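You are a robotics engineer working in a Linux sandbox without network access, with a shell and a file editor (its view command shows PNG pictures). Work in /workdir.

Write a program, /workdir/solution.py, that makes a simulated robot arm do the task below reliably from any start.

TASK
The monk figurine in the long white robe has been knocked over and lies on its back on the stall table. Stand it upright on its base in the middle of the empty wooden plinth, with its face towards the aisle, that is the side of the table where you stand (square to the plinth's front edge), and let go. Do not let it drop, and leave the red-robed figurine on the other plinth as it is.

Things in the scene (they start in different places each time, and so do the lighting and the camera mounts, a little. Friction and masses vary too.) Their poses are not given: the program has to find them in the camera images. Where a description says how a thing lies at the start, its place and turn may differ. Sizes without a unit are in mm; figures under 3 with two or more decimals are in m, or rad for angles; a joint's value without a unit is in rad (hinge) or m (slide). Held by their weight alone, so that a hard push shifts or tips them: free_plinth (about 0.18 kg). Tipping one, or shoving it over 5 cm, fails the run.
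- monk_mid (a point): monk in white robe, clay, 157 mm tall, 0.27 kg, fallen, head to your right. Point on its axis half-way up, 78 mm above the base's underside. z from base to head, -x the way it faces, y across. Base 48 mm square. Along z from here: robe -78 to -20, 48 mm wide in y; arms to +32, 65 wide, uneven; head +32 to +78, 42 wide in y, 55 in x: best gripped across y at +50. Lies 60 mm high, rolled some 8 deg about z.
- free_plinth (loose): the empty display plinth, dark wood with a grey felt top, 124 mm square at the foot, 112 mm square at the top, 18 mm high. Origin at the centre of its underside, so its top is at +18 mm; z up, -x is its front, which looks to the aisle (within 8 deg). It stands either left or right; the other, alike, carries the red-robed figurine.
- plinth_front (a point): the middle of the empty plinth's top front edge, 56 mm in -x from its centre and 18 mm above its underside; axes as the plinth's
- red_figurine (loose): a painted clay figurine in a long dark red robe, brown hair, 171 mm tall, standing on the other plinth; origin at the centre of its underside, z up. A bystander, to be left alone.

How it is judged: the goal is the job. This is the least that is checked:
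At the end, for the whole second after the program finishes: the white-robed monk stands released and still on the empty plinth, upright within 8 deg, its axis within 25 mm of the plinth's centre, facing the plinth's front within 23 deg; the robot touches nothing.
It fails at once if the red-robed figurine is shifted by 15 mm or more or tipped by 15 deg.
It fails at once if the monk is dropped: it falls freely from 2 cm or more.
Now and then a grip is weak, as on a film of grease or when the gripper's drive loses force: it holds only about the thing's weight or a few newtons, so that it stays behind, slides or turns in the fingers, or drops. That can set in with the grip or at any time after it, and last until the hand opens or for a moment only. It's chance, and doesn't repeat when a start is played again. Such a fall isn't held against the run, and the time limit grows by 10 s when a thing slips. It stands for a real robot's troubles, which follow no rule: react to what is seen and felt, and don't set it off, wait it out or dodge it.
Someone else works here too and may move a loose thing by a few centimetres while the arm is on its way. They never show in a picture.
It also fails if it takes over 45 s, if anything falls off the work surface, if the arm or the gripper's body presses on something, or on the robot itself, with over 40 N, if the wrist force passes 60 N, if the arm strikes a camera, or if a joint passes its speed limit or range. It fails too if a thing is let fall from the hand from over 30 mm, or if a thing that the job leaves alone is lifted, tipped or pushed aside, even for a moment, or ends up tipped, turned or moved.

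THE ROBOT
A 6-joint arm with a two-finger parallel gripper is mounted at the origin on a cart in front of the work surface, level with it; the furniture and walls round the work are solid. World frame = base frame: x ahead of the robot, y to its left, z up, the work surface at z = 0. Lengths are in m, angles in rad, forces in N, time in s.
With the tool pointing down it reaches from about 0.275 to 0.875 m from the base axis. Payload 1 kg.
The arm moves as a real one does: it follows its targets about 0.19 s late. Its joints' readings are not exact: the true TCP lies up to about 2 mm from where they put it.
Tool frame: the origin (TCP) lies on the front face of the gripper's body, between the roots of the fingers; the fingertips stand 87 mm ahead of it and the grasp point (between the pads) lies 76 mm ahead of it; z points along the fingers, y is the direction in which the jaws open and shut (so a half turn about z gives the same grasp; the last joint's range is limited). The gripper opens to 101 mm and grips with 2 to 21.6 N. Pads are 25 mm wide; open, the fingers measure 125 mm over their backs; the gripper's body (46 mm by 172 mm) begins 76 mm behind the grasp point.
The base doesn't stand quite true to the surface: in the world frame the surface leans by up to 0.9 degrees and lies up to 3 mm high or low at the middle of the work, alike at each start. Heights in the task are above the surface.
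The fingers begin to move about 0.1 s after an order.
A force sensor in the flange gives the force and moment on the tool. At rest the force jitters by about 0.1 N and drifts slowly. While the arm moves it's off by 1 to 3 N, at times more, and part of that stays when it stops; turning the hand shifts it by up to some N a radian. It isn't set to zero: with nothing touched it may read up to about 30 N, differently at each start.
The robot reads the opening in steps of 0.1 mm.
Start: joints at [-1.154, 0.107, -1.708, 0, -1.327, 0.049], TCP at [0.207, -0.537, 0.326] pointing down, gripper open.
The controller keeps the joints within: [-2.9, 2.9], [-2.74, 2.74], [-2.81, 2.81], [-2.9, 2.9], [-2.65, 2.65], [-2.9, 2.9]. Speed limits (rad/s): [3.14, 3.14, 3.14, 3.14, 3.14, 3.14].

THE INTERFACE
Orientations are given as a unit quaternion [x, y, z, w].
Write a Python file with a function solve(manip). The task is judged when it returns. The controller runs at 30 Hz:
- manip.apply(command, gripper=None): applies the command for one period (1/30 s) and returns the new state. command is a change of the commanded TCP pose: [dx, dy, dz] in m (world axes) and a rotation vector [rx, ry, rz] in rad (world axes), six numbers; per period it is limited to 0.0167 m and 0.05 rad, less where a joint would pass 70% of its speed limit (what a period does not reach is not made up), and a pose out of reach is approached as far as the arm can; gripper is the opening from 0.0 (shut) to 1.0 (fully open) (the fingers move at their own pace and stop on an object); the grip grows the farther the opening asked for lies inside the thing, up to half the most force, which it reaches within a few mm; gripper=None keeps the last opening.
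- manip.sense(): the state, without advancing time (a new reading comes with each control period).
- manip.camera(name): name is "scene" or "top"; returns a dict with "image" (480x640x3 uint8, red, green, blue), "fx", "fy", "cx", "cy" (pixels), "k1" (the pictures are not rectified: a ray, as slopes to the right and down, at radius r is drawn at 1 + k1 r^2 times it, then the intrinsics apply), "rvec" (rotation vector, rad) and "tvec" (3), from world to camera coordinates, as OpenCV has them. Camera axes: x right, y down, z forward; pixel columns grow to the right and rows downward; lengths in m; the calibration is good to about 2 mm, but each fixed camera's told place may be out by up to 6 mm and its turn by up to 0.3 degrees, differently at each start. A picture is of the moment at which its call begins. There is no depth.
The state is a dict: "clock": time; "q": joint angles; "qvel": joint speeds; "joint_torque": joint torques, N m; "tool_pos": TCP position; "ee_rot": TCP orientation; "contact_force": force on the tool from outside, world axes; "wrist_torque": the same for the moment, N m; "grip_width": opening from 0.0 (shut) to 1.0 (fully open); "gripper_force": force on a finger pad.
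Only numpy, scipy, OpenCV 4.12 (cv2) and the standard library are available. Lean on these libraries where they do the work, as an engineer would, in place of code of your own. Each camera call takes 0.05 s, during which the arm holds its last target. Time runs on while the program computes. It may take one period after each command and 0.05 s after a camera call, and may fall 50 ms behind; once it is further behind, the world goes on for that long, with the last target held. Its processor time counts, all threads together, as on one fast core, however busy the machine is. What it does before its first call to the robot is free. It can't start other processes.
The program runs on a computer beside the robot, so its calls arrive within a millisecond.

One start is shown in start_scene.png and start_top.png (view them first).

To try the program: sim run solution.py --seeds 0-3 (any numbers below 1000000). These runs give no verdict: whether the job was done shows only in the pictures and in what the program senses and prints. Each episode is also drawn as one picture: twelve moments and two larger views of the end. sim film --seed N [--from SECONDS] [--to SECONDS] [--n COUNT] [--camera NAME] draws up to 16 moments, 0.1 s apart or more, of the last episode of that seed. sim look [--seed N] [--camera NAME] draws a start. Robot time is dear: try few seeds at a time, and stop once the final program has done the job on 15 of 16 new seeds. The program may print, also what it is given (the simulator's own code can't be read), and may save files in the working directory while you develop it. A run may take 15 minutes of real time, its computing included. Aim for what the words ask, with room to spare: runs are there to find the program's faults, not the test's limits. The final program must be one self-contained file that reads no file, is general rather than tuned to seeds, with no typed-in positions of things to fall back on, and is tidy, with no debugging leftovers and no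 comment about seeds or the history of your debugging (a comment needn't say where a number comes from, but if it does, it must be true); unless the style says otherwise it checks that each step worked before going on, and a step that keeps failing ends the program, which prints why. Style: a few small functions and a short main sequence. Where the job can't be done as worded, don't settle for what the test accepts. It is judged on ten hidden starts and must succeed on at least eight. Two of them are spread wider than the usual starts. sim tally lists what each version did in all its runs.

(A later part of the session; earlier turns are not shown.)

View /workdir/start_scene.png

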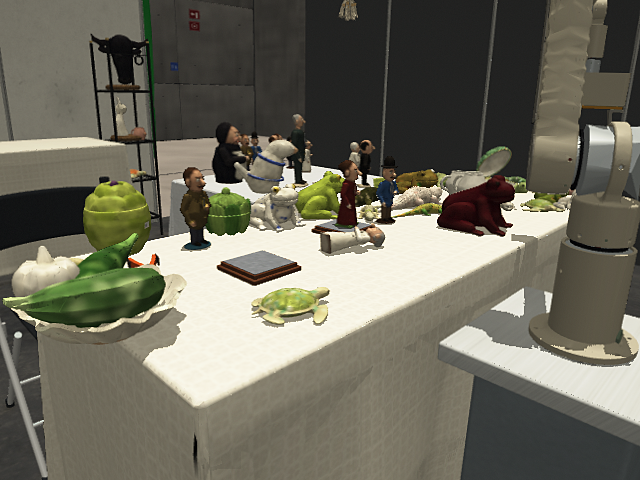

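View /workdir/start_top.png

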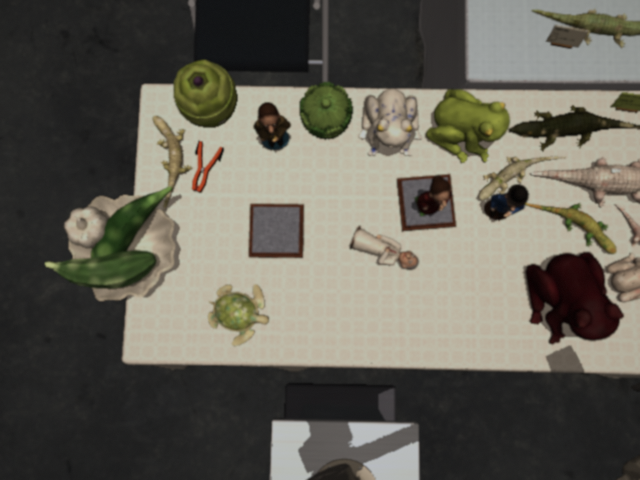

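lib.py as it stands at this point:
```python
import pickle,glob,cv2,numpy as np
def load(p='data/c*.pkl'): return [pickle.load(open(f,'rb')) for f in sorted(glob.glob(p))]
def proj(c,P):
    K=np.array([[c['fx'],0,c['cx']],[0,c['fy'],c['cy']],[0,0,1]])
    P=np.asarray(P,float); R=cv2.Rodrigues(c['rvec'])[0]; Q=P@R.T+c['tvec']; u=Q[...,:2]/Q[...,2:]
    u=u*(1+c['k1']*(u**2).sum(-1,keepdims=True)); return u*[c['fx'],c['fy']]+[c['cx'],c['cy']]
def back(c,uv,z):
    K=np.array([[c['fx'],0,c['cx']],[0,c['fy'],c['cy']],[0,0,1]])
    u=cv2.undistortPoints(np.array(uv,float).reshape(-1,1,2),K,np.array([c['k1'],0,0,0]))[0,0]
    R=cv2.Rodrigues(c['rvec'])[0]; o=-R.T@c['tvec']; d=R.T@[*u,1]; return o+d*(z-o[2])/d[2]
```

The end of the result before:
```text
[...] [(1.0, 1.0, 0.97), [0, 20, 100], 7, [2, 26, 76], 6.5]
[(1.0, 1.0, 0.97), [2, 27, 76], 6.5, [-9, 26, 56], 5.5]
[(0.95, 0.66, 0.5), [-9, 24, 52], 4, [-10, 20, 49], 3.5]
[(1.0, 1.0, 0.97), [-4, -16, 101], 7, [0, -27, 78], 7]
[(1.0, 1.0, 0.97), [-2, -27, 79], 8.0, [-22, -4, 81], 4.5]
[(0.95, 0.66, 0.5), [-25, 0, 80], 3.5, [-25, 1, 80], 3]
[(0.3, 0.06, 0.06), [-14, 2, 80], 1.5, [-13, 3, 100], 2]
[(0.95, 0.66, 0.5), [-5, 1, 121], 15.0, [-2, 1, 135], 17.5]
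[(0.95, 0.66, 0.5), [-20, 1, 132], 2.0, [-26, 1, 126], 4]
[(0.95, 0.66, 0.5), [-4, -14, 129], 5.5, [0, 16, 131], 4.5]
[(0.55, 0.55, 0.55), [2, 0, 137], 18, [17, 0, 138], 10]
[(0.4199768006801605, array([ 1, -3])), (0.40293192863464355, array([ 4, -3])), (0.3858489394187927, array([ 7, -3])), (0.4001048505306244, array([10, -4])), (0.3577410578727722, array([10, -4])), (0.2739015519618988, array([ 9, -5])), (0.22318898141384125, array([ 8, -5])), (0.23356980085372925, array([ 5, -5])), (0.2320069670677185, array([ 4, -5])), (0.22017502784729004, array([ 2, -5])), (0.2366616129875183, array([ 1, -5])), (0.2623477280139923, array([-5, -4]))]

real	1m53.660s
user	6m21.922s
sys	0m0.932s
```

```bash
cd /workdir; cat > solution.py <<'E'
"""Stand the fallen monk on the empty plinth, facing the aisle.

The monk is gripped by the ears from above. As the head is raised the body swings down about
that grip and hangs upright; it is then carried to the plinth and lowered until it touches.
Things are found by matching rendered models to both cameras' pictures. After every attempt
the program looks again, and starts afresh from however the monk then lies or stands.
"""
from collections import namedtuple

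import cv2
import numpy as np
from scipy.spatial.transform import Rotation as Rot

cv2.setNumThreads(1)

UP = np.array([0., 0., 1.])
WORK_CENTRE = np.array([.53, 0., 0.])   # middle of the area that is searched
PLINTH_TOP = .018
EAR = .131                              # height of the ears above the base's underside
AXIS_HEIGHT = .026                      # of the lying monk above the table
GRASP_REACH = .076                      # from the TCP to the grasp point
JAW_SPAN = .101
HANG_TURN, HANG_LEAN, HANG_PITCH = np.radians([-5, -9, 3])   # how the monk hangs in the hand
TRAVEL_HEIGHT = .24                     # of the grasp point, clear of the standing figurines
ATTEMPTS = 5

Pose = namedtuple("Pose", "score pos rot")


class Setback(Exception):
    """A step did not work; the attempt is given up."""


# ---- Models: rows of surface point, normal and colour (relative to the cloth's); sizes in mm

ROBE, SKIN, HAIR = (1, 1, .97), (.95, .66, .5), (.55, .55, .55)
WOOD, FELT, RED, CLAY = (.3, .18, .13), (.55, .55, .58), (.3, .06, .06), (.85, .8, .75)
GRAIN = 1.4


def spaced(low, high, length):
    return np.linspace(low, high, int(length / GRAIN) + 2)


def limb(colour, start, start_radius, end, end_radius):
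    """A cone with rounded ends, cut off at z = 0."""
    axis = np.subtract(end, start)
    rings = [(0, -a) for a in spaced(0, np.pi / 2, 1.6 * start_radius)]
    rings += [(t, 0) for t in spaced(0, 1, np.linalg.norm(axis))]
    rings += [(1, a) for a in spaced(0, np.pi / 2, 1.6 * end_radius)]
    turn, rows = Rot.align_vectors([axis], [UP])[0], []
    for t, a in rings:
        radius = start_radius + t * (end_radius - start_radius)
        w = spaced(0, 2 * np.pi, 2 * np.pi * radius * np.cos(a))
        normal = turn.apply(np.c_[np.cos(a) * np.cos(w), np.cos(a) * np.sin(w), np.sin(a) + 0 * w])
        point = start + t * axis + radius * normal
        rows.append(np.c_[point / 1000, normal, np.tile(colour, (len(w), 1))][point[:, 2] > 0])
    return np.vstack(rows)


def slab(colour, side, bottom, top):
    """A square plate about the z axis."""
    edges = [spaced(-side / 2, side / 2, side)] * 2 + [spaced(bottom, top, top - bottom)]
    rows = []
    for normal in np.r_[np.eye(3), -np.eye(3)]:
        grid = [e if n == 0 else e[-1 if n > 0 else 0] for e, n in zip(edges, normal)]
        point = np.stack(np.meshgrid(*grid), -1).reshape(-1, 3)
        rows.append(np.c_[point / 1000, np.tile([*normal, *colour], (len(point), 1))])
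    return np.vstack(rows)


MONK = np.vstack([                      # origin under the base, z to the head, facing -x
    slab(WOOD, 47, 0, 4), slab(CLAY, 44, -.5, 0),
    limb(ROBE, (-2, 0, 7), 24, (0, 0, 70), 16.5),           # skirt
    limb(ROBE, (0, 4, 72), 14, (-2, 4, 97), 13),            # chest
    limb(ROBE, (0, -2, 70), 13, (-2, -8, 98), 11.5),
    limb(RED, (-14, 2, 80), 1.5, (-13, 3, 100), 2),
    limb(ROBE, (0, 20, 100), 7, (2, 26, 76), 6.5),          # hanging arm
    limb(ROBE, (2, 26, 76), 6.5, (-9, 26, 56), 5.5),
    limb(SKIN, (-9, 24, 52), 4, (-10, 20, 49), 3.5),
    limb(ROBE, (-4, -16, 101), 7, (0, -27, 78), 7),         # bent arm
    limb(ROBE, (-2, -27, 79), 8, (-22, -4, 81), 4.5),
    limb(SKIN, (-25, 0, 80), 3.5, (-25, 1, 80), 3),
    limb(SKIN, (-5, 1, 121), 15, (-2, 1, 135), 17.5),       # face, nose, ears, hair
    limb(SKIN, (-20, 1, 132), 2, (-26, 1, 126), 4),
    limb(SKIN, (-4, -14, 129), 5.5, (0, 16, 131), 4.5),
    limb(HAIR, (2, 0, 137), 18, (17, 0, 138), 10)]).astype("f4")
PLINTH = np.vstack([slab(WOOD, 124, 0, 9), slab(WOOD, 112, 9, 16),
                    slab(FELT, 104, 17, 18)]).astype("f4")
TAKEN_PLINTH = np.vstack([PLINTH, limb(RED, (0, 0, 42), 24, (0, 0, 125), 22),
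                          limb(WOOD, (0, 0, 160), 18, (0, 0, 170), 19)]).astype("f4")


# ---- Vision

def features(rgb):
    """Band-passed brightness and redness, which change little with the lighting."""
    def band(image, width):
        return cv2.GaussianBlur(image, (0, 0), .8) - cv2.GaussianBlur(image, (0, 0), width)
    red, green, _ = cv2.split(rgb)
    grey = (red + green) / 2
    return cv2.merge([band(grey, 2.5), 1.5 * band(np.maximum(red - green, 0) / (grey + .3), 5)])


class View:
    """One camera picture, to which models can be matched."""

    def __init__(self, shot):
        self.shot = shot
        self.rot = Rot.from_rotvec(shot["rvec"]).as_matrix()
        self.eye = -self.rot.T @ shot["tvec"]
        cloth = WORK_CENTRE + np.mgrid[-.22:.12:.02, -.25:.25:.02, 0:1].reshape(3, -1).T
        u, v = self.project(cloth).astype(int).T
        self.features = features(shot["image"] / np.median(shot["image"][v, u], 0).astype("f4"))
        self.energy = self.features[..., 0] ** 2 + self.features[..., 1] ** 2

    def project(self, points):
        x, y, z = self.rot @ (points - self.eye).T
        shot, x, y = self.shot, x / z, y / z
        bend = 1 + shot["k1"] * (x * x + y * y)
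        return np.array([x * bend * shot["fx"] + shot["cx"], y * bend * shot["fy"] + shot["cy"]]).T

    def slope(self, point):
        """Pixels moved per metre along the table's x and y."""
        return (self.project(point + np.eye(3)[:2] / 1000) - self.project(point)).T * 1000

    def render(self, model, pos, rot):
        """The model's features, its mask and the pixel of their top left corner."""
        sight = rot.T @ (self.eye - pos) / np.linalg.norm(self.eye - pos)
        model = model[model[:, 3:6] @ sight > 0]
        model = model[np.argsort(model[:, :3] @ sight)]
        pixels = np.rint(self.project(model[:, :3] @ rot.T + pos)).astype(int).T.copy()
        corner = pixels.min(1) - 6
        u, v = pixels - corner[:, None]
        shade = .35 + .45 * np.maximum(model[:, 3:6] @ rot[2], 0) + .25 * model[:, 3:6] @ sight
        image = np.ones((v.max() + 7, u.max() + 7, 3), "f4")
        mask = np.zeros(image.shape[:2], "f4")
        image[v, u], mask[v, u] = model[:, 6:] * shade[:, None], 1
        mask = cv2.dilate(mask, np.ones((5, 5)))
        return features(cv2.GaussianBlur(image, (0, 0), .7)) * mask[..., None], mask, corner

    def match(self, model, pos, rot, reach):
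        """The best correlation within `reach` pixels of the pose, and the shift that gives it."""
        template, mask, corner = self.render(model, pos, rot)
        low, high = np.maximum(corner - reach, 0), corner + mask.shape[::-1] + reach
        window = np.s_[low[1]:high[1], low[0]:high[0]]
        if min(np.subtract(self.energy[window].shape, mask.shape)) < 0:
            return 0., np.zeros(2)
        own = (template ** 2).sum()
        seen = cv2.matchTemplate(self.energy[window], mask, cv2.TM_CCORR)
        fit = cv2.matchTemplate(self.features[window], template, cv2.TM_CCORR)
        _, score, _, at = cv2.minMaxLoc(fit / np.sqrt(own * (seen + .2 * own)))
        return score, low + at - corner


def about_z(angle):
    return Rot.from_euler("z", angle).as_matrix()


def bearing(vector):
    return np.arctan2(vector[1], vector[0])


def wrap(angle):
    return (angle + np.pi) % (2 * np.pi) - np.pi


def align(views, model, pos, rot, reach=7):
    """Slide the model over the table to where it agrees best with all the views."""
    scores, shifts = zip(*(view.match(model, pos, rot, reach) for view in views))
    slopes = np.vstack([view.slope(pos) for view in views])
    slide = np.linalg.lstsq(slopes, np.concatenate(shifts), rcond=None)[0]
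    return Pose(np.mean(scores), pos + [*slide, 0], rot)


def best(poses, count=1):
    return sorted(poses, key=lambda pose: -pose.score)[:count]


def locate(views, model, guesses, reach, turns):
    """Search the top view round each guessed pose, then refine the likeliest in both views."""
    found = []
    for rough in best((align(views[:1], model, pos, rot, reach) for pos, rot in guesses), 4):
        pose = align(views, model, rough.pos, rough.rot)
        for turn in np.radians(turns):
            pose, = best([pose] + [align(views, model, pose.pos, about_z(t) @ pose.rot)
                                   for t in (-turn, turn)])
        found.append(pose)
    return best(found)[0]


def find_plinth(views, model, near, reach):
    guesses = [(near, about_z(a)) for a in np.radians([-12, -6, 0, 6, 12])]
    return locate(views, model, guesses, reach, (3, 1.5))


def lying_poses(near, rolls):
    for roll in rolls:
        for heading in range(0, 360, 10):
            rot = Rot.from_euler("zyz", [roll, 90, heading], degrees=True).as_matrix()
            yield near * [1, 1, 0] + AXIS_HEIGHT * UP - .078 * rot[:, 2], rot


def standing_poses(near):
    return [(near, about_z(a)) for a in np.radians(range(0, 360, 20))]


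def look(manip):
    return [View(manip.camera(name)) for name in ("top", "scene")]


# ---- Motion

class Arm:
    """Moves the grasp point. A target is x, y, z and the hand's yaw, pitch and lean."""

    def __init__(self, manip):
        self.manip, self.state, self.held_width = manip, manip.sense(), None
        self.target = self.measured()

    @staticmethod
    def tool_pose(target):
        rot = Rot.from_euler("ZYX", target[3:] + [0, 0, np.pi])
        return target[:3] - rot.apply(GRASP_REACH * UP), rot

    def measured(self):
        rot, q = Rot.from_quat(self.state["ee_rot"]), self.state["q"]
        yaw, pitch, lean = rot.as_euler("ZYX")
        unwound = q[0] - q[5]
        return np.r_[self.state["tool_pos"] + rot.apply(GRASP_REACH * UP),
                     unwound + wrap(yaw - unwound), pitch, wrap(lean - np.pi)]

    @property
    def width(self):
        return self.state["grip_width"] * JAW_SPAN

    def step(self, target, opening=None):
        (pos0, rot0), (pos1, rot1) = self.tool_pose(self.target), self.tool_pose(target)
        command = np.r_[pos1 - pos0, (rot1 * rot0.inv()).as_rotvec()]
        self.state = self.manip.apply(command, None if opening is None else opening / JAW_SPAN)
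        self.target = target
        if self.held_width and (self.width < self.held_width - .003 or self.state["gripper_force"] < 5):
            self.held_width = None
            raise Setback("the monk slipped in the fingers")

    def wait(self, seconds, opening=None):
        for _ in range(round(seconds * 30)):
            self.step(self.target, opening)

    def settle(self):
        """Come to rest, and take the pose reached as the one commanded."""
        self.wait(.25)
        for _ in range(20):
            if np.abs(self.state["qvel"]).max() < .015:
                break
            self.step(self.target)
        self.target = self.measured()

    def move(self, *waypoints, speed=.28, force_limit=np.inf):
        """Follow the waypoints smoothly; stop and return True if the force changes by the limit."""
        path = np.array([self.target, *waypoints])
        legs = np.diff(path, axis=0)
        times = np.maximum(np.linalg.norm(legs[:, :3], axis=1) / speed, np.abs(legs[:, 3:]).max(1) / .85)
        times = np.r_[0, np.cumsum(times)]
        free = self.state["contact_force"]
        for phase in np.linspace(0, np.pi, int(30 * times[-1]) + 6)[1:]:
            now = times[-1] * (1 - np.cos(phase)) / 2
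            self.step(np.array([np.interp(now, times, column) for column in path.T]))
            if self.state["contact_force"][2] - free[2] > force_limit:
                self.step(self.measured())
                return True
        return False

    def rise(self):
        """The target straight above, at the travel height and with the hand pointing down."""
        return np.r_[self.target[:2], TRAVEL_HEIGHT, self.target[3], 0, 0]


# ---- The job

def is_standing(monk):
    return monk.rot[2, 2] > .5


def hand_yaws(monk, plinth):
    """The hand's yaw to grip the head, and to make the hanging monk face the plinth's front."""
    if is_standing(monk):
        grip = back = bearing(monk.rot[:, 0])
    else:
        grip = bearing(monk.rot[:, 2])
        roll = np.arctan2(monk.rot[2, 1], -monk.rot[2, 0])
        back = grip + np.round(roll / (np.pi / 2)) * np.pi / 2
    turn = wrap(bearing(plinth.rot[:, 0]) - back - HANG_TURN)
    grip = min(wrap(grip) + np.pi * np.arange(-1, 2), key=lambda g: max(abs(g), abs(g + turn)))
    return grip, np.clip(grip + turn, -2.5, 2.5), wrap(back - grip)


def has_moved(before, now, model, pose):
    shifts = [view.match(model, pose.pos, pose.rot, reach)[1] for view, reach in ((before, 7), (now, 30))]
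    print("shift", shifts)
    return np.abs(shifts[1] - shifts[0]).max() > 2


def grip_head(arm, views, monk, yaw):
    grasp = np.r_[monk.pos + EAR * monk.rot[:, 2], yaw, 0, 0]
    hover = grasp + [0, 0, .06, 0, 0, 0]
    arm.wait(.04, .078)
    arm.move(arm.rise(), np.r_[grasp[:2], TRAVEL_HEIGHT, grasp[3:]])
    arm.settle()
    arm.move(hover)
    arm.wait(.25)
    if has_moved(views[1], View(arm.manip.camera("scene")), MONK, monk):
        raise Setback("the monk was moved")
    if arm.move(grasp, speed=.07, force_limit=7):
        raise Setback("the fingers met something on the way down")
    arm.wait(.15)
    arm.wait(.7, 0.)
    print("width", arm.width, arm.state["gripper_force"])
    if not .033 < arm.width < .06:
        raise Setback(f"the fingers closed to {arm.width * 1000:.0f} mm, which is not the head")
    arm.held_width = arm.width


def raise_head(arm, monk):
    """Lift the head along an arc, so that the base stays on the table until the monk hangs."""
    start = arm.target
    arc = [start + np.r_[-.1 * (1 - np.cos(a)) * monk.rot[:2, 2], (EAR + .004 - start[2]) * np.sin(a), 0, 0, 0]
           for a in np.linspace(0, np.pi / 2, 10)[1:]]
    arm.move(*arc, speed=.1)


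def upright_hand(yaw, back):
    """The hand's yaw, pitch and lean with which the hanging monk is upright."""
    lean, pitch, _ = about_z(back) @ [-HANG_LEAN, -HANG_PITCH, 0]
    return np.array([yaw, pitch, lean])


def carry(arm, plinth, yaw, back):
    height = PLINTH_TOP + EAR + .014
    arm.move(np.r_[arm.target[:2], height, upright_hand(arm.target[3], back)],
             np.r_[plinth.pos[:2], height, upright_hand(yaw, back)], speed=.16)
    arm.wait(.4)
    arm.manip.camera("scene"); arm.manip.camera("top")


def set_down(arm, floor):
    """Lower the monk until the wrist feels it touch."""
    free = arm.state["contact_force"][2]
    while arm.state["contact_force"][2] - free < 4:
        if arm.target[2] < floor + EAR - .015:
            raise Setback("the monk did not touch down")
        arm.step(arm.target - [0, 0, .0005, 0, 0, 0])
    arm.step(arm.measured())
    print("touch", arm.target.round(4))


def let_go(arm):
    """Open slowly, so that the monk settles between the fingers, and clear the cameras' view."""
    arm.held_width = None
    for opening in arm.width + np.linspace(0, .008, 12):
        arm.wait(.04, min(opening, JAW_SPAN))
    arm.wait(.4, .085)
    arm.move(arm.rise(), np.r_[.27, -.12, TRAVEL_HEIGHT, np.clip(arm.target[3], -1.5, 1.5), 0, 0])
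    arm.wait(.2)


def solve(manip):
    arm = Arm(manip)
    views = look(manip)
    plinth = find_plinth(views, PLINTH, WORK_CENTRE, 150)
    monk = locate(views, MONK, lying_poses(WORK_CENTRE, [-7]), 130, (4, 2, 1))
    print(plinth.score, plinth.pos, np.degrees(bearing(plinth.rot[:, 0])), monk.score, monk.pos, np.degrees(bearing(monk.rot[:, 2])), manip.sense()["clock"])
    grip_yaw, final_yaw, back = hand_yaws(monk, plinth)
    try:
        grip_head(arm, views, monk, grip_yaw)
        raise_head(arm, monk)
        carry(arm, plinth, final_yaw, back)
        set_down(arm, PLINTH_TOP)
    except Setback as why:
        print(why, arm.state["clock"])
        arm.held_width = None
        arm.wait(1)
    let_go(arm)
    look(manip)
E
cat > rec.py <<'E'

_solve=solve
def solve(manip):
    import pickle,os
    class M:
        L=[];I=[]
        def apply(s,c,gripper=None):
            r=manip.apply(c,gripper); s.L.append(r); return r
        def sense(s): return manip.sense()
        def camera(s,n):
            st=manip.sense(); r=manip.camera(n); s.I.append((n,st,r)); return r
    m=M()
    try: _solve(m)
    finally: pickle.dump((m.L,m.I),open('/workdir/runs/last.pkl','wb'))
E
mkdir -p runs; cat > go.sh <<'E'
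#!/bin/bash
# usage: go.sh tag seeds...
t=$1; shift; cat ${SRC:-solution.py} rec.py > dev.py
for s in "$@"; do sim run dev.py --seeds $s | grep -v '^1 run' ; mv runs/last.pkl runs/${t}_$s.pkl; done
E
chmod +x go.sh
cat > t2.py <<'E'
from lib import load; from solution import *; import time,pickle
G=pickle.load(open('gt.pkl','rb'))
for d,(h,a) in zip(load(),G):
    t0=time.process_time(); views=[View(d['top']),View(d['scene'])]; t1=time.process_time()
    p=find_plinth(views,PLINTH,WORK_CENTRE,150); t2=time.process_time(); r=find_plinth(views,TAKEN_PLINTH,WORK_CENTRE,150); t3=time.process_time()
    m=locate(views, MONK, lying_poses(WORK_CENTRE, [-7]), 130, (4, 2, 1)); t4=time.process_time()
    hd=m.pos+EAR*m.rot[:,2]
    print(*[f"{x.score:.2f} {x.pos[:2].round(3)} {np.degrees(bearing(x.rot[:,0])):.0f} |" for x in (p,r)],f"{m.score:.2f}",(hd-h)[:2].round(3),np.degrees(bearing(m.rot[:,2])-bearing(a)).round(),'red-head',(m.rot.T@(r.pos-hd))[[2,1]].round(3),np.diff([t0,t1,t2,t3,t4]).round(2))
E
OMP_NUM_THREADS=1 python3 t2.py
```

```text
0.71 [0.635 0.052] -8 | 0.47 [ 0.672 -0.153] 3 | 0.55 [-0.002 -0.   ] 2.0 red-head [0.296 0.012] [0.03 0.24 0.28 0.51]
0.77 [ 0.542 -0.136] 8 | 0.50 [0.631 0.22 ] 2 | 0.57 [0.001 0.   ] 1.0 red-head [-0.237  0.003] [0.02 0.23 0.28 0.55]
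0.78 [0.584 0.238] -6 | 0.57 [ 0.668 -0.134] 8 | 0.54 [-0.001  0.004] 2.0 red-head [0.226 0.104] [0.02 0.24 0.28 0.54]
0.73 [ 0.607 -0.158] 2 | 0.53 [0.62  0.203] -15 | 0.58 [0.004 0.005] 1.0 red-head [-0.23   0.003] [0.01 0.24 0.29 0.56]
0.74 [0.655 0.119] -8 | 0.50 [ 0.637 -0.113] 11 | 0.57 [0.001 0.003] -1.0 red-head [0.13  0.055] [0.02 0.24 0.29 0.54]
0.73 [ 0.534 -0.224] -3 | 0.49 [ 0.532 -0.225] -4 | 0.62 [0.005 0.006] 0.0 red-head [ 0.137 -0.034] [0.01 0.23 0.29 0.55]
0.76 [0.561 0.233] -2 | 0.51 [0.561 0.233] -2 | 0.58 [0.004 0.004] -0.0 red-head [-0.218 -0.106] [0.02 0.22 0.31 0.57]
0.73 [ 0.539 -0.213] -5 | 0.52 [0.663 0.162] 5 | 0.60 [-0.002  0.003] 1.0 red-head [-0.043  0.178] [0.01 0.24 0.31 0.58]
0.75 [0.618 0.067] 5 | 0.57 [ 0.666 -0.138] 14 | 0.56 [0.004 0.002] 0.0 red-head [0.067 0.268] [0.02 0.24 0.31 0.57]
0.79 [ 0.624 -0.066] 4 | 0.54 [ 0.625 -0.065] 4 | 0.59 [-0.004  0.   ] 0.0 red-head [0.036 0.221] [0.02 0.25 0.32 0.63]
0.71 [0.63  0.185] -6 | 0.47 [0.63  0.185] -6 | 0.58 [-0.003  0.001] -2.0 red-head [-0.33   0.086] [0.02 0.26 0.31 0.6 ]
0.77 [0.629 0.066] -8 | 0.56 [ 0.645 -0.104] 4 | 0.47 [0.001 0.002] -1.0 red-head [-0.048  0.143] [0.01 0.27 0.33 0.58]
```

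```bash
cd /workdir; ./go.sh a 1 2 3 4
```

```text
seed 1: ran (16.91 s, 0.72 s of it while the program computed)
  peaks (forces smoothed over 0.04 s; joint_speed as a share of its limit): {'wrist_N': 2.91, 'joint_speed': 0.56}
  printed:
    0.7734355032444 [ 0.54241694 -0.13602836  0.        ] 7.500000000000001 0.5731911361217499 [0.60387533 0.11746173 0.026     ] -105.0 0.825
    shift [array([0, 1]), array([0, 2])]
    width 0.03983053404804448 10.800121714200941
    touch [ 0.5443 -0.1354  0.1466  0.2182 -0.0554  0.1571]
seed 1 drawn, picture: /workdir/pics/film_18_1.png
seed 2: ran (9.76 s, 0.74 s of it while the program computed)
  peaks (forces smoothed over 0.04 s; joint_speed as a share of its limit): {'wrist_N': 2.59, 'joint_speed': 0.3}; upsets: ['white_monk was moved 19 mm at 4.1 s']
  printed:
    0.7829690277576447 [0.58442103 0.23755559 0.        ] -6.000000000000001 0.5443741977214813 [0.44552958 0.16356562 0.026     ] -68.99999999999997 0.8417
    shift [array([1, 5]), array([-2,  2])]
    the monk was moved 4.6417
seed 2 drawn, picture: /workdir/pics/film_19_2.png
seed 3: ran (9.82 s, 0.7 s of it while the program computed)
  peaks (forces smoothed over 0.04 s; joint_speed as a share of its limit): {'wrist_N': 2.5, 'joint_speed': 0.41}; upsets: ['white_monk was moved 25 mm at 2.9 s']
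  printed:
    0.7318523228168488 [ 0.60700101 -0.15839529  0.        ] 1.5000000000000002 0.5763141959905624 [0.59464198 0.10725076 0.026     ] -105.00000000000001 0.8
    shift [array([-2,  0]), array([-5,  4])]
    the monk was moved 4.5667
seed 3 drawn, picture: /workdir/pics/film_20_3.png
seed 4: ran (16.49 s, 0.74 s of it while the program computed)
  peaks (forces smoothed over 0.04 s; joint_speed as a share of its limit): {'wrist_N': 3.72, 'joint_speed': 0.43}
  printed:
    0.7446181178092957 [0.65547213 0.11878065 0.        ] -7.500000000000001 0.5689745396375656 [0.48287575 0.10462767 0.026     ] -65.99999999999997 0.8417
    shift [array([-1, -1]), array([-1, -1])]
    width 0.03983053404804448 10.800102473099003
    touch [ 0.6576  0.1197  0.1449 -0.0432 -0.0565  0.1577]
seed 4 drawn, picture: /workdir/pics/film_21_4.png
```

View /workdir/pics/film_21_4.png

```bash
cd /workdir; cat > show.py <<'E'
from lib import *
import sys
rows=[]
for f in sys.argv[1:]:
    L,I=pickle.load(open(f'runs/{f}.pkl','rb')); T=[]
    for n,s,c in I[-5:]:
        x0,y0=(190,110) if n=='top' else (150,90)
        im=cv2.resize(c['image'][y0:y0+230,x0:x0+300,::-1],None,fx=1.3,fy=1.3,interpolation=cv2.INTER_CUBIC); cv2.putText(im,f"{f} {s['clock']:.1f}",(5,20),0,.6,(0,0,255),2);T.append(im)
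    while len(T)<5:T.append(T[0]*0)
    rows.append(np.hstack(T))
cv2.imwrite('a.png',np.vstack(rows))
E
python3 show.py a_1 a_2 a_3 a_4
python3 - <<'E'
import pickle,numpy as np
for f in ('a_1','a_4'):
  L,I=pickle.load(open(f'runs/{f}.pkl','rb'))
  for s in L:
    if 10.5<s['clock']<13.6 and round(s['clock']*30)%2: print(round(s['clock'],2),s['tool_pos'][2].round(4),s['contact_force'].round(1),round(s['grip_width']*101,1),round(s['gripper_force'],1))
E
```

View /workdir/a.png

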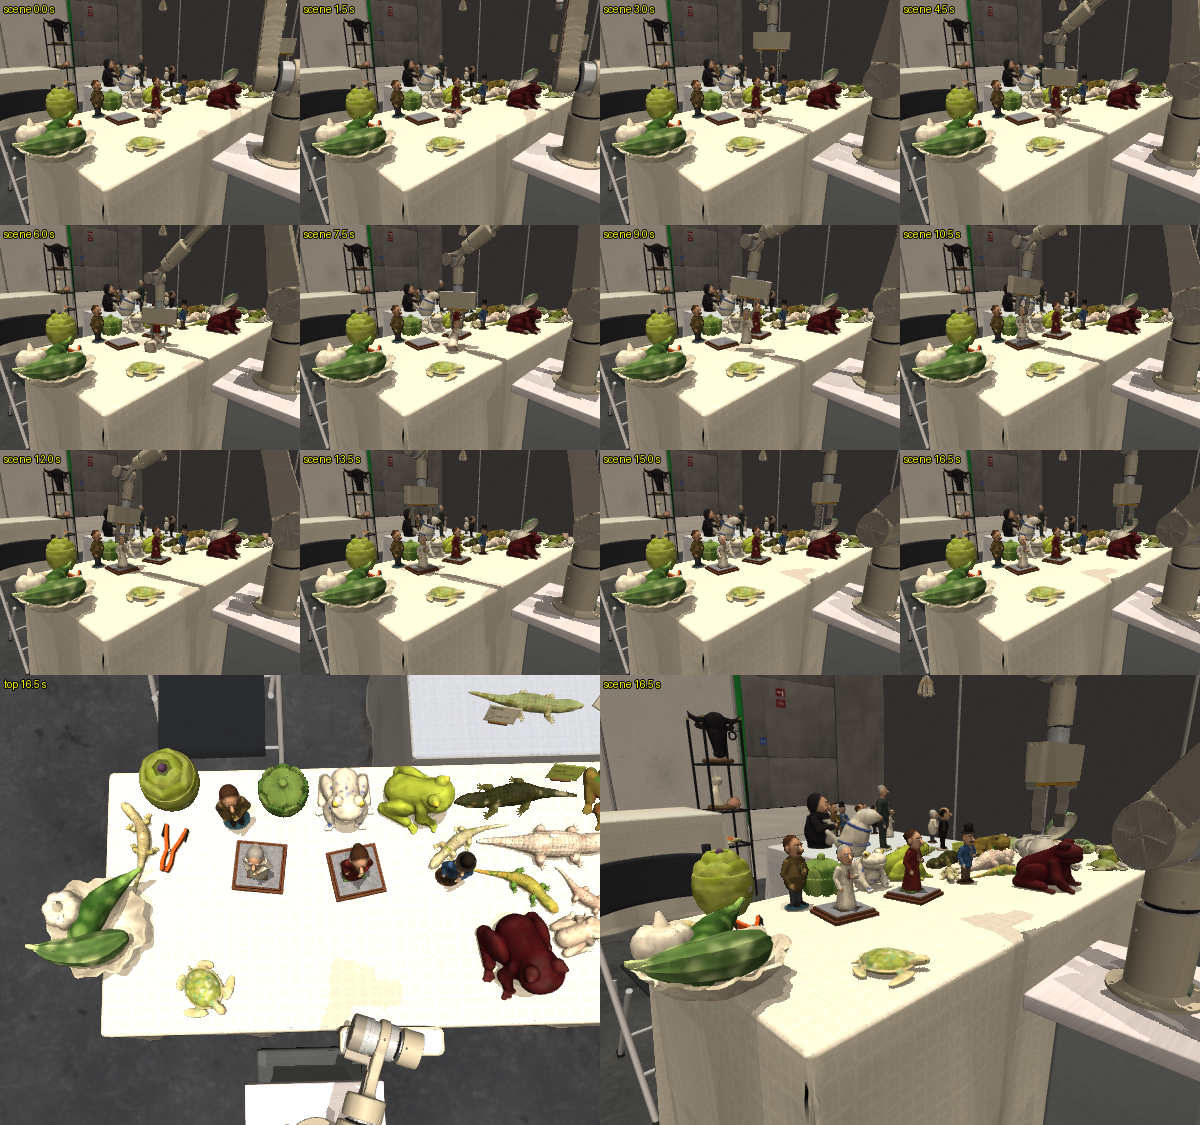

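```text
10.51 0.2392 [ 3. -3. -5.] 39.4 10.8
10.57 0.2391 [ 2.2 -2.2 -5.3] 39.4 10.8
10.64 0.2391 [ 1.8 -2.7 -4.8] 39.4 10.8
10.71 0.2391 [ 2.2 -2.4 -3.8] 39.4 10.8
10.78 0.239 [ 1.2 -1.2 -4. ] 39.4 10.8
10.84 0.239 [ 1.7 -0.8 -4.2] 39.4 10.8
10.91 0.239 [ 2.  -1.1 -4.5] 39.4 10.8
10.97 0.2389 [ 2.3 -1.2 -3.5] 39.4 10.8
11.04 0.2389 [ 1.5 -1.4 -4.6] 39.4 10.8
11.11 0.2389 [ 1.7 -1.1 -4.8] 39.4 10.8
11.18 0.2389 [ 1.8 -1.4 -4.2] 39.4 10.8
11.24 0.2388 [ 1.5 -1.3 -4.8] 39.4 10.8
11.31 0.2386 [ 1.7 -1.6 -4.7] 39.4 10.8
11.38 0.2385 [ 2.5 -1.4 -4.5] 39.4 10.8
11.44 0.2383 [ 2.  -1.9 -4.5] 39.4 10.8
11.64 0.2382 [ 2.3 -1.6 -4.5] 39.4 10.8
11.71 0.2381 [ 2.1 -1.7 -4.6] 39.4 10.8
11.78 0.2378 [ 2.  -1.3 -4.8] 39.4 10.8
11.84 0.2372 [ 1.6 -2.4 -4.2] 39.4 10.8
11.91 0.2366 [ 1.9 -1.6 -4.4] 39.4 10.8
11.97 0.2358 [ 1.9 -2.2 -4.2] 39.4 10.8
12.04 0.2346 [ 2.5 -2.  -4.3] 39.4 10.8
12.11 0.2332 [ 1.8 -1.9 -4.6] 39.4 10.8
12.18 0.2321 [ 1.7 -1.5 -4.5] 39.4 10.8
12.24 0.231 [ 1.7 -1.2 -3.8] 39.4 10.8
12.31 0.23 [ 1.8 -1.2 -3.8] 39.4 10.8
12.38 0.229 [ 1.5 -1.7 -4.3] 39.4 10.8
12.44 0.228 [ 1.7 -1.8 -3.4] 39.4 10.8
12.51 0.227 [ 1.5 -1.1 -3. ] 39.4 10.8
12.57 0.226 [ 1.6 -0.9 -3.2] 39.4 10.8
12.64 0.225 [ 1.3 -0.7 -3.4] 39.4 10.8
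12.71 0.2239 [ 1.5 -1.1 -3. ] 39.4 10.8
12.78 0.2229 [ 1.1 -1.  -3.7] 39.4 10.8
12.84 0.2219 [ 1.9 -0.9 -4.1] 39.4 10.8
12.91 0.2216 [ 1.5 -1.  -2.8] 39.4 10.8
12.97 0.2216 [ 1.8 -0.9 -1.3] 39.4 10.8
13.04 0.2215 [ 1.1 -0.7  0.4] 39.5 10.8
13.11 0.2215 [ 1.4 -0.3  0.9] 39.5 10.8
13.18 0.2215 [ 0.9 -0.7  0.7] 39.5 10.8
13.24 0.2214 [ 1.2 -1.   0.2] 40.5 1.2
13.31 0.2207 [ 1.7 -0.5 -1.1] 41.8 0.3
13.38 0.2202 [ 1.7 -0.5 -1.7] 43.2 0.2
13.44 0.2205 [ 1.9 -1.  -1.8] 44.6 0.0
13.51 0.2209 [ 1.7 -0.8 -0.9] 46.1 0.1
13.57 0.2209 [ 1.9 -1.1 -1.7] 48.8 0.0
10.56 0.2378 [-4.1 -1.8 -5.5] 39.6 10.8
10.62 0.237 [-4.6 -1.7 -5.3] 39.6 10.8
10.69 0.2362 [-4.7 -1.7 -5.4] 39.6 10.8
10.76 0.2356 [-4.8 -1.6 -5.4] 39.6 10.8
10.82 0.2346 [-4.6 -1.9 -5.6] 39.6 10.8
10.89 0.2333 [-4.6 -1.1 -4.8] 39.6 10.8
10.96 0.232 [-3.9 -1.2 -5.2] 39.6 10.8
11.03 0.2309 [-4.1 -1.4 -5.1] 39.6 10.8
11.09 0.23 [-3.8 -1.6 -5. ] 39.6 10.8
11.16 0.2289 [-4.3 -1.4 -4.9] 39.6 10.8
11.22 0.2277 [-4.7 -1.5 -4.7] 39.6 10.8
11.29 0.2267 [-4.6 -1.1 -5.1] 39.6 10.8
11.36 0.2257 [-4.7 -1.6 -5. ] 39.6 10.8
11.43 0.2249 [-4.4 -1.2 -4.8] 39.6 10.8
11.49 0.2239 [-4.  -1.4 -5.1] 39.6 10.8
11.56 0.2229 [-4.5 -1.5 -5.3] 39.6 10.8
11.62 0.2218 [-4.  -1.6 -5.6] 39.6 10.8
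11.69 0.2207 [-3.9 -1.5 -5.6] 39.6 10.8
11.76 0.2198 [-4.1 -1.3 -3.6] 39.6 10.8
11.82 0.2199 [-3.8 -1.7 -3.7] 39.6 10.8
11.89 0.2199 [-4.  -2.  -2.5] 39.6 10.8
11.96 0.2198 [-4.4 -2.  -0.9] 39.6 10.8
12.03 0.2199 [-4.1 -2.1 -1. ] 39.6 10.8
12.09 0.2198 [-4.2 -2.  -0.9] 39.6 10.8
12.16 0.2197 [-3.9 -1.4 -1.4] 40.6 1.3
12.22 0.2193 [-3.6 -1.4 -2.8] 41.9 0.0
12.29 0.2188 [-3.8 -2.1 -3.1] 43.3 0.0
12.36 0.2188 [-3.6 -1.3 -2. ] 44.7 0.0
12.43 0.2193 [-4.1 -1.2 -2.5] 46.2 0.0
12.49 0.2196 [-3.8 -1.6 -2.6] 48.9 0.0
12.56 0.2195 [-3.9 -1.5 -2.7] 56.4 0.0
12.62 0.2195 [-4.2 -1.2 -2.3] 65.5 0.0
12.69 0.2196 [-4.  -1.4 -2.2] 74.9 0.0
12.76 0.2196 [-3.9 -1.1 -2.3] 82.3 0.0
12.82 0.2197 [-3.9 -1.4 -2.4] 84.4 0.0
12.89 0.2197 [-3.8 -1.  -2.6] 84.9 0.0
12.96 0.2203 [-4.4 -1.7 -2.7] 85.0 0.0
13.03 0.2226 [-4.4 -1.8 -2.9] 85.0 0.0
13.09 0.2278 [-4.1 -1.7 -3.2] 85.0 0.0
13.16 0.2359 [-3.4 -2.1 -3.8] 85.0 0.0
13.22 0.2464 [-4.  -2.4 -3.9] 85.0 0.0
13.29 0.2587 [-3.7 -0.4 -3.4] 85.0 0.0
13.36 0.2729 [-5.3 -1.1 -3.1] 85.0 0.0
13.43 0.289 [-2.5  0.3 -2.4] 85.0 0.0
13.49 0.3031 [-2.5 -0.2 -0.9] 85.0 0.0
13.56 0.3122 [-2.5 -0.7 -1.4] 85.0 0.0
```

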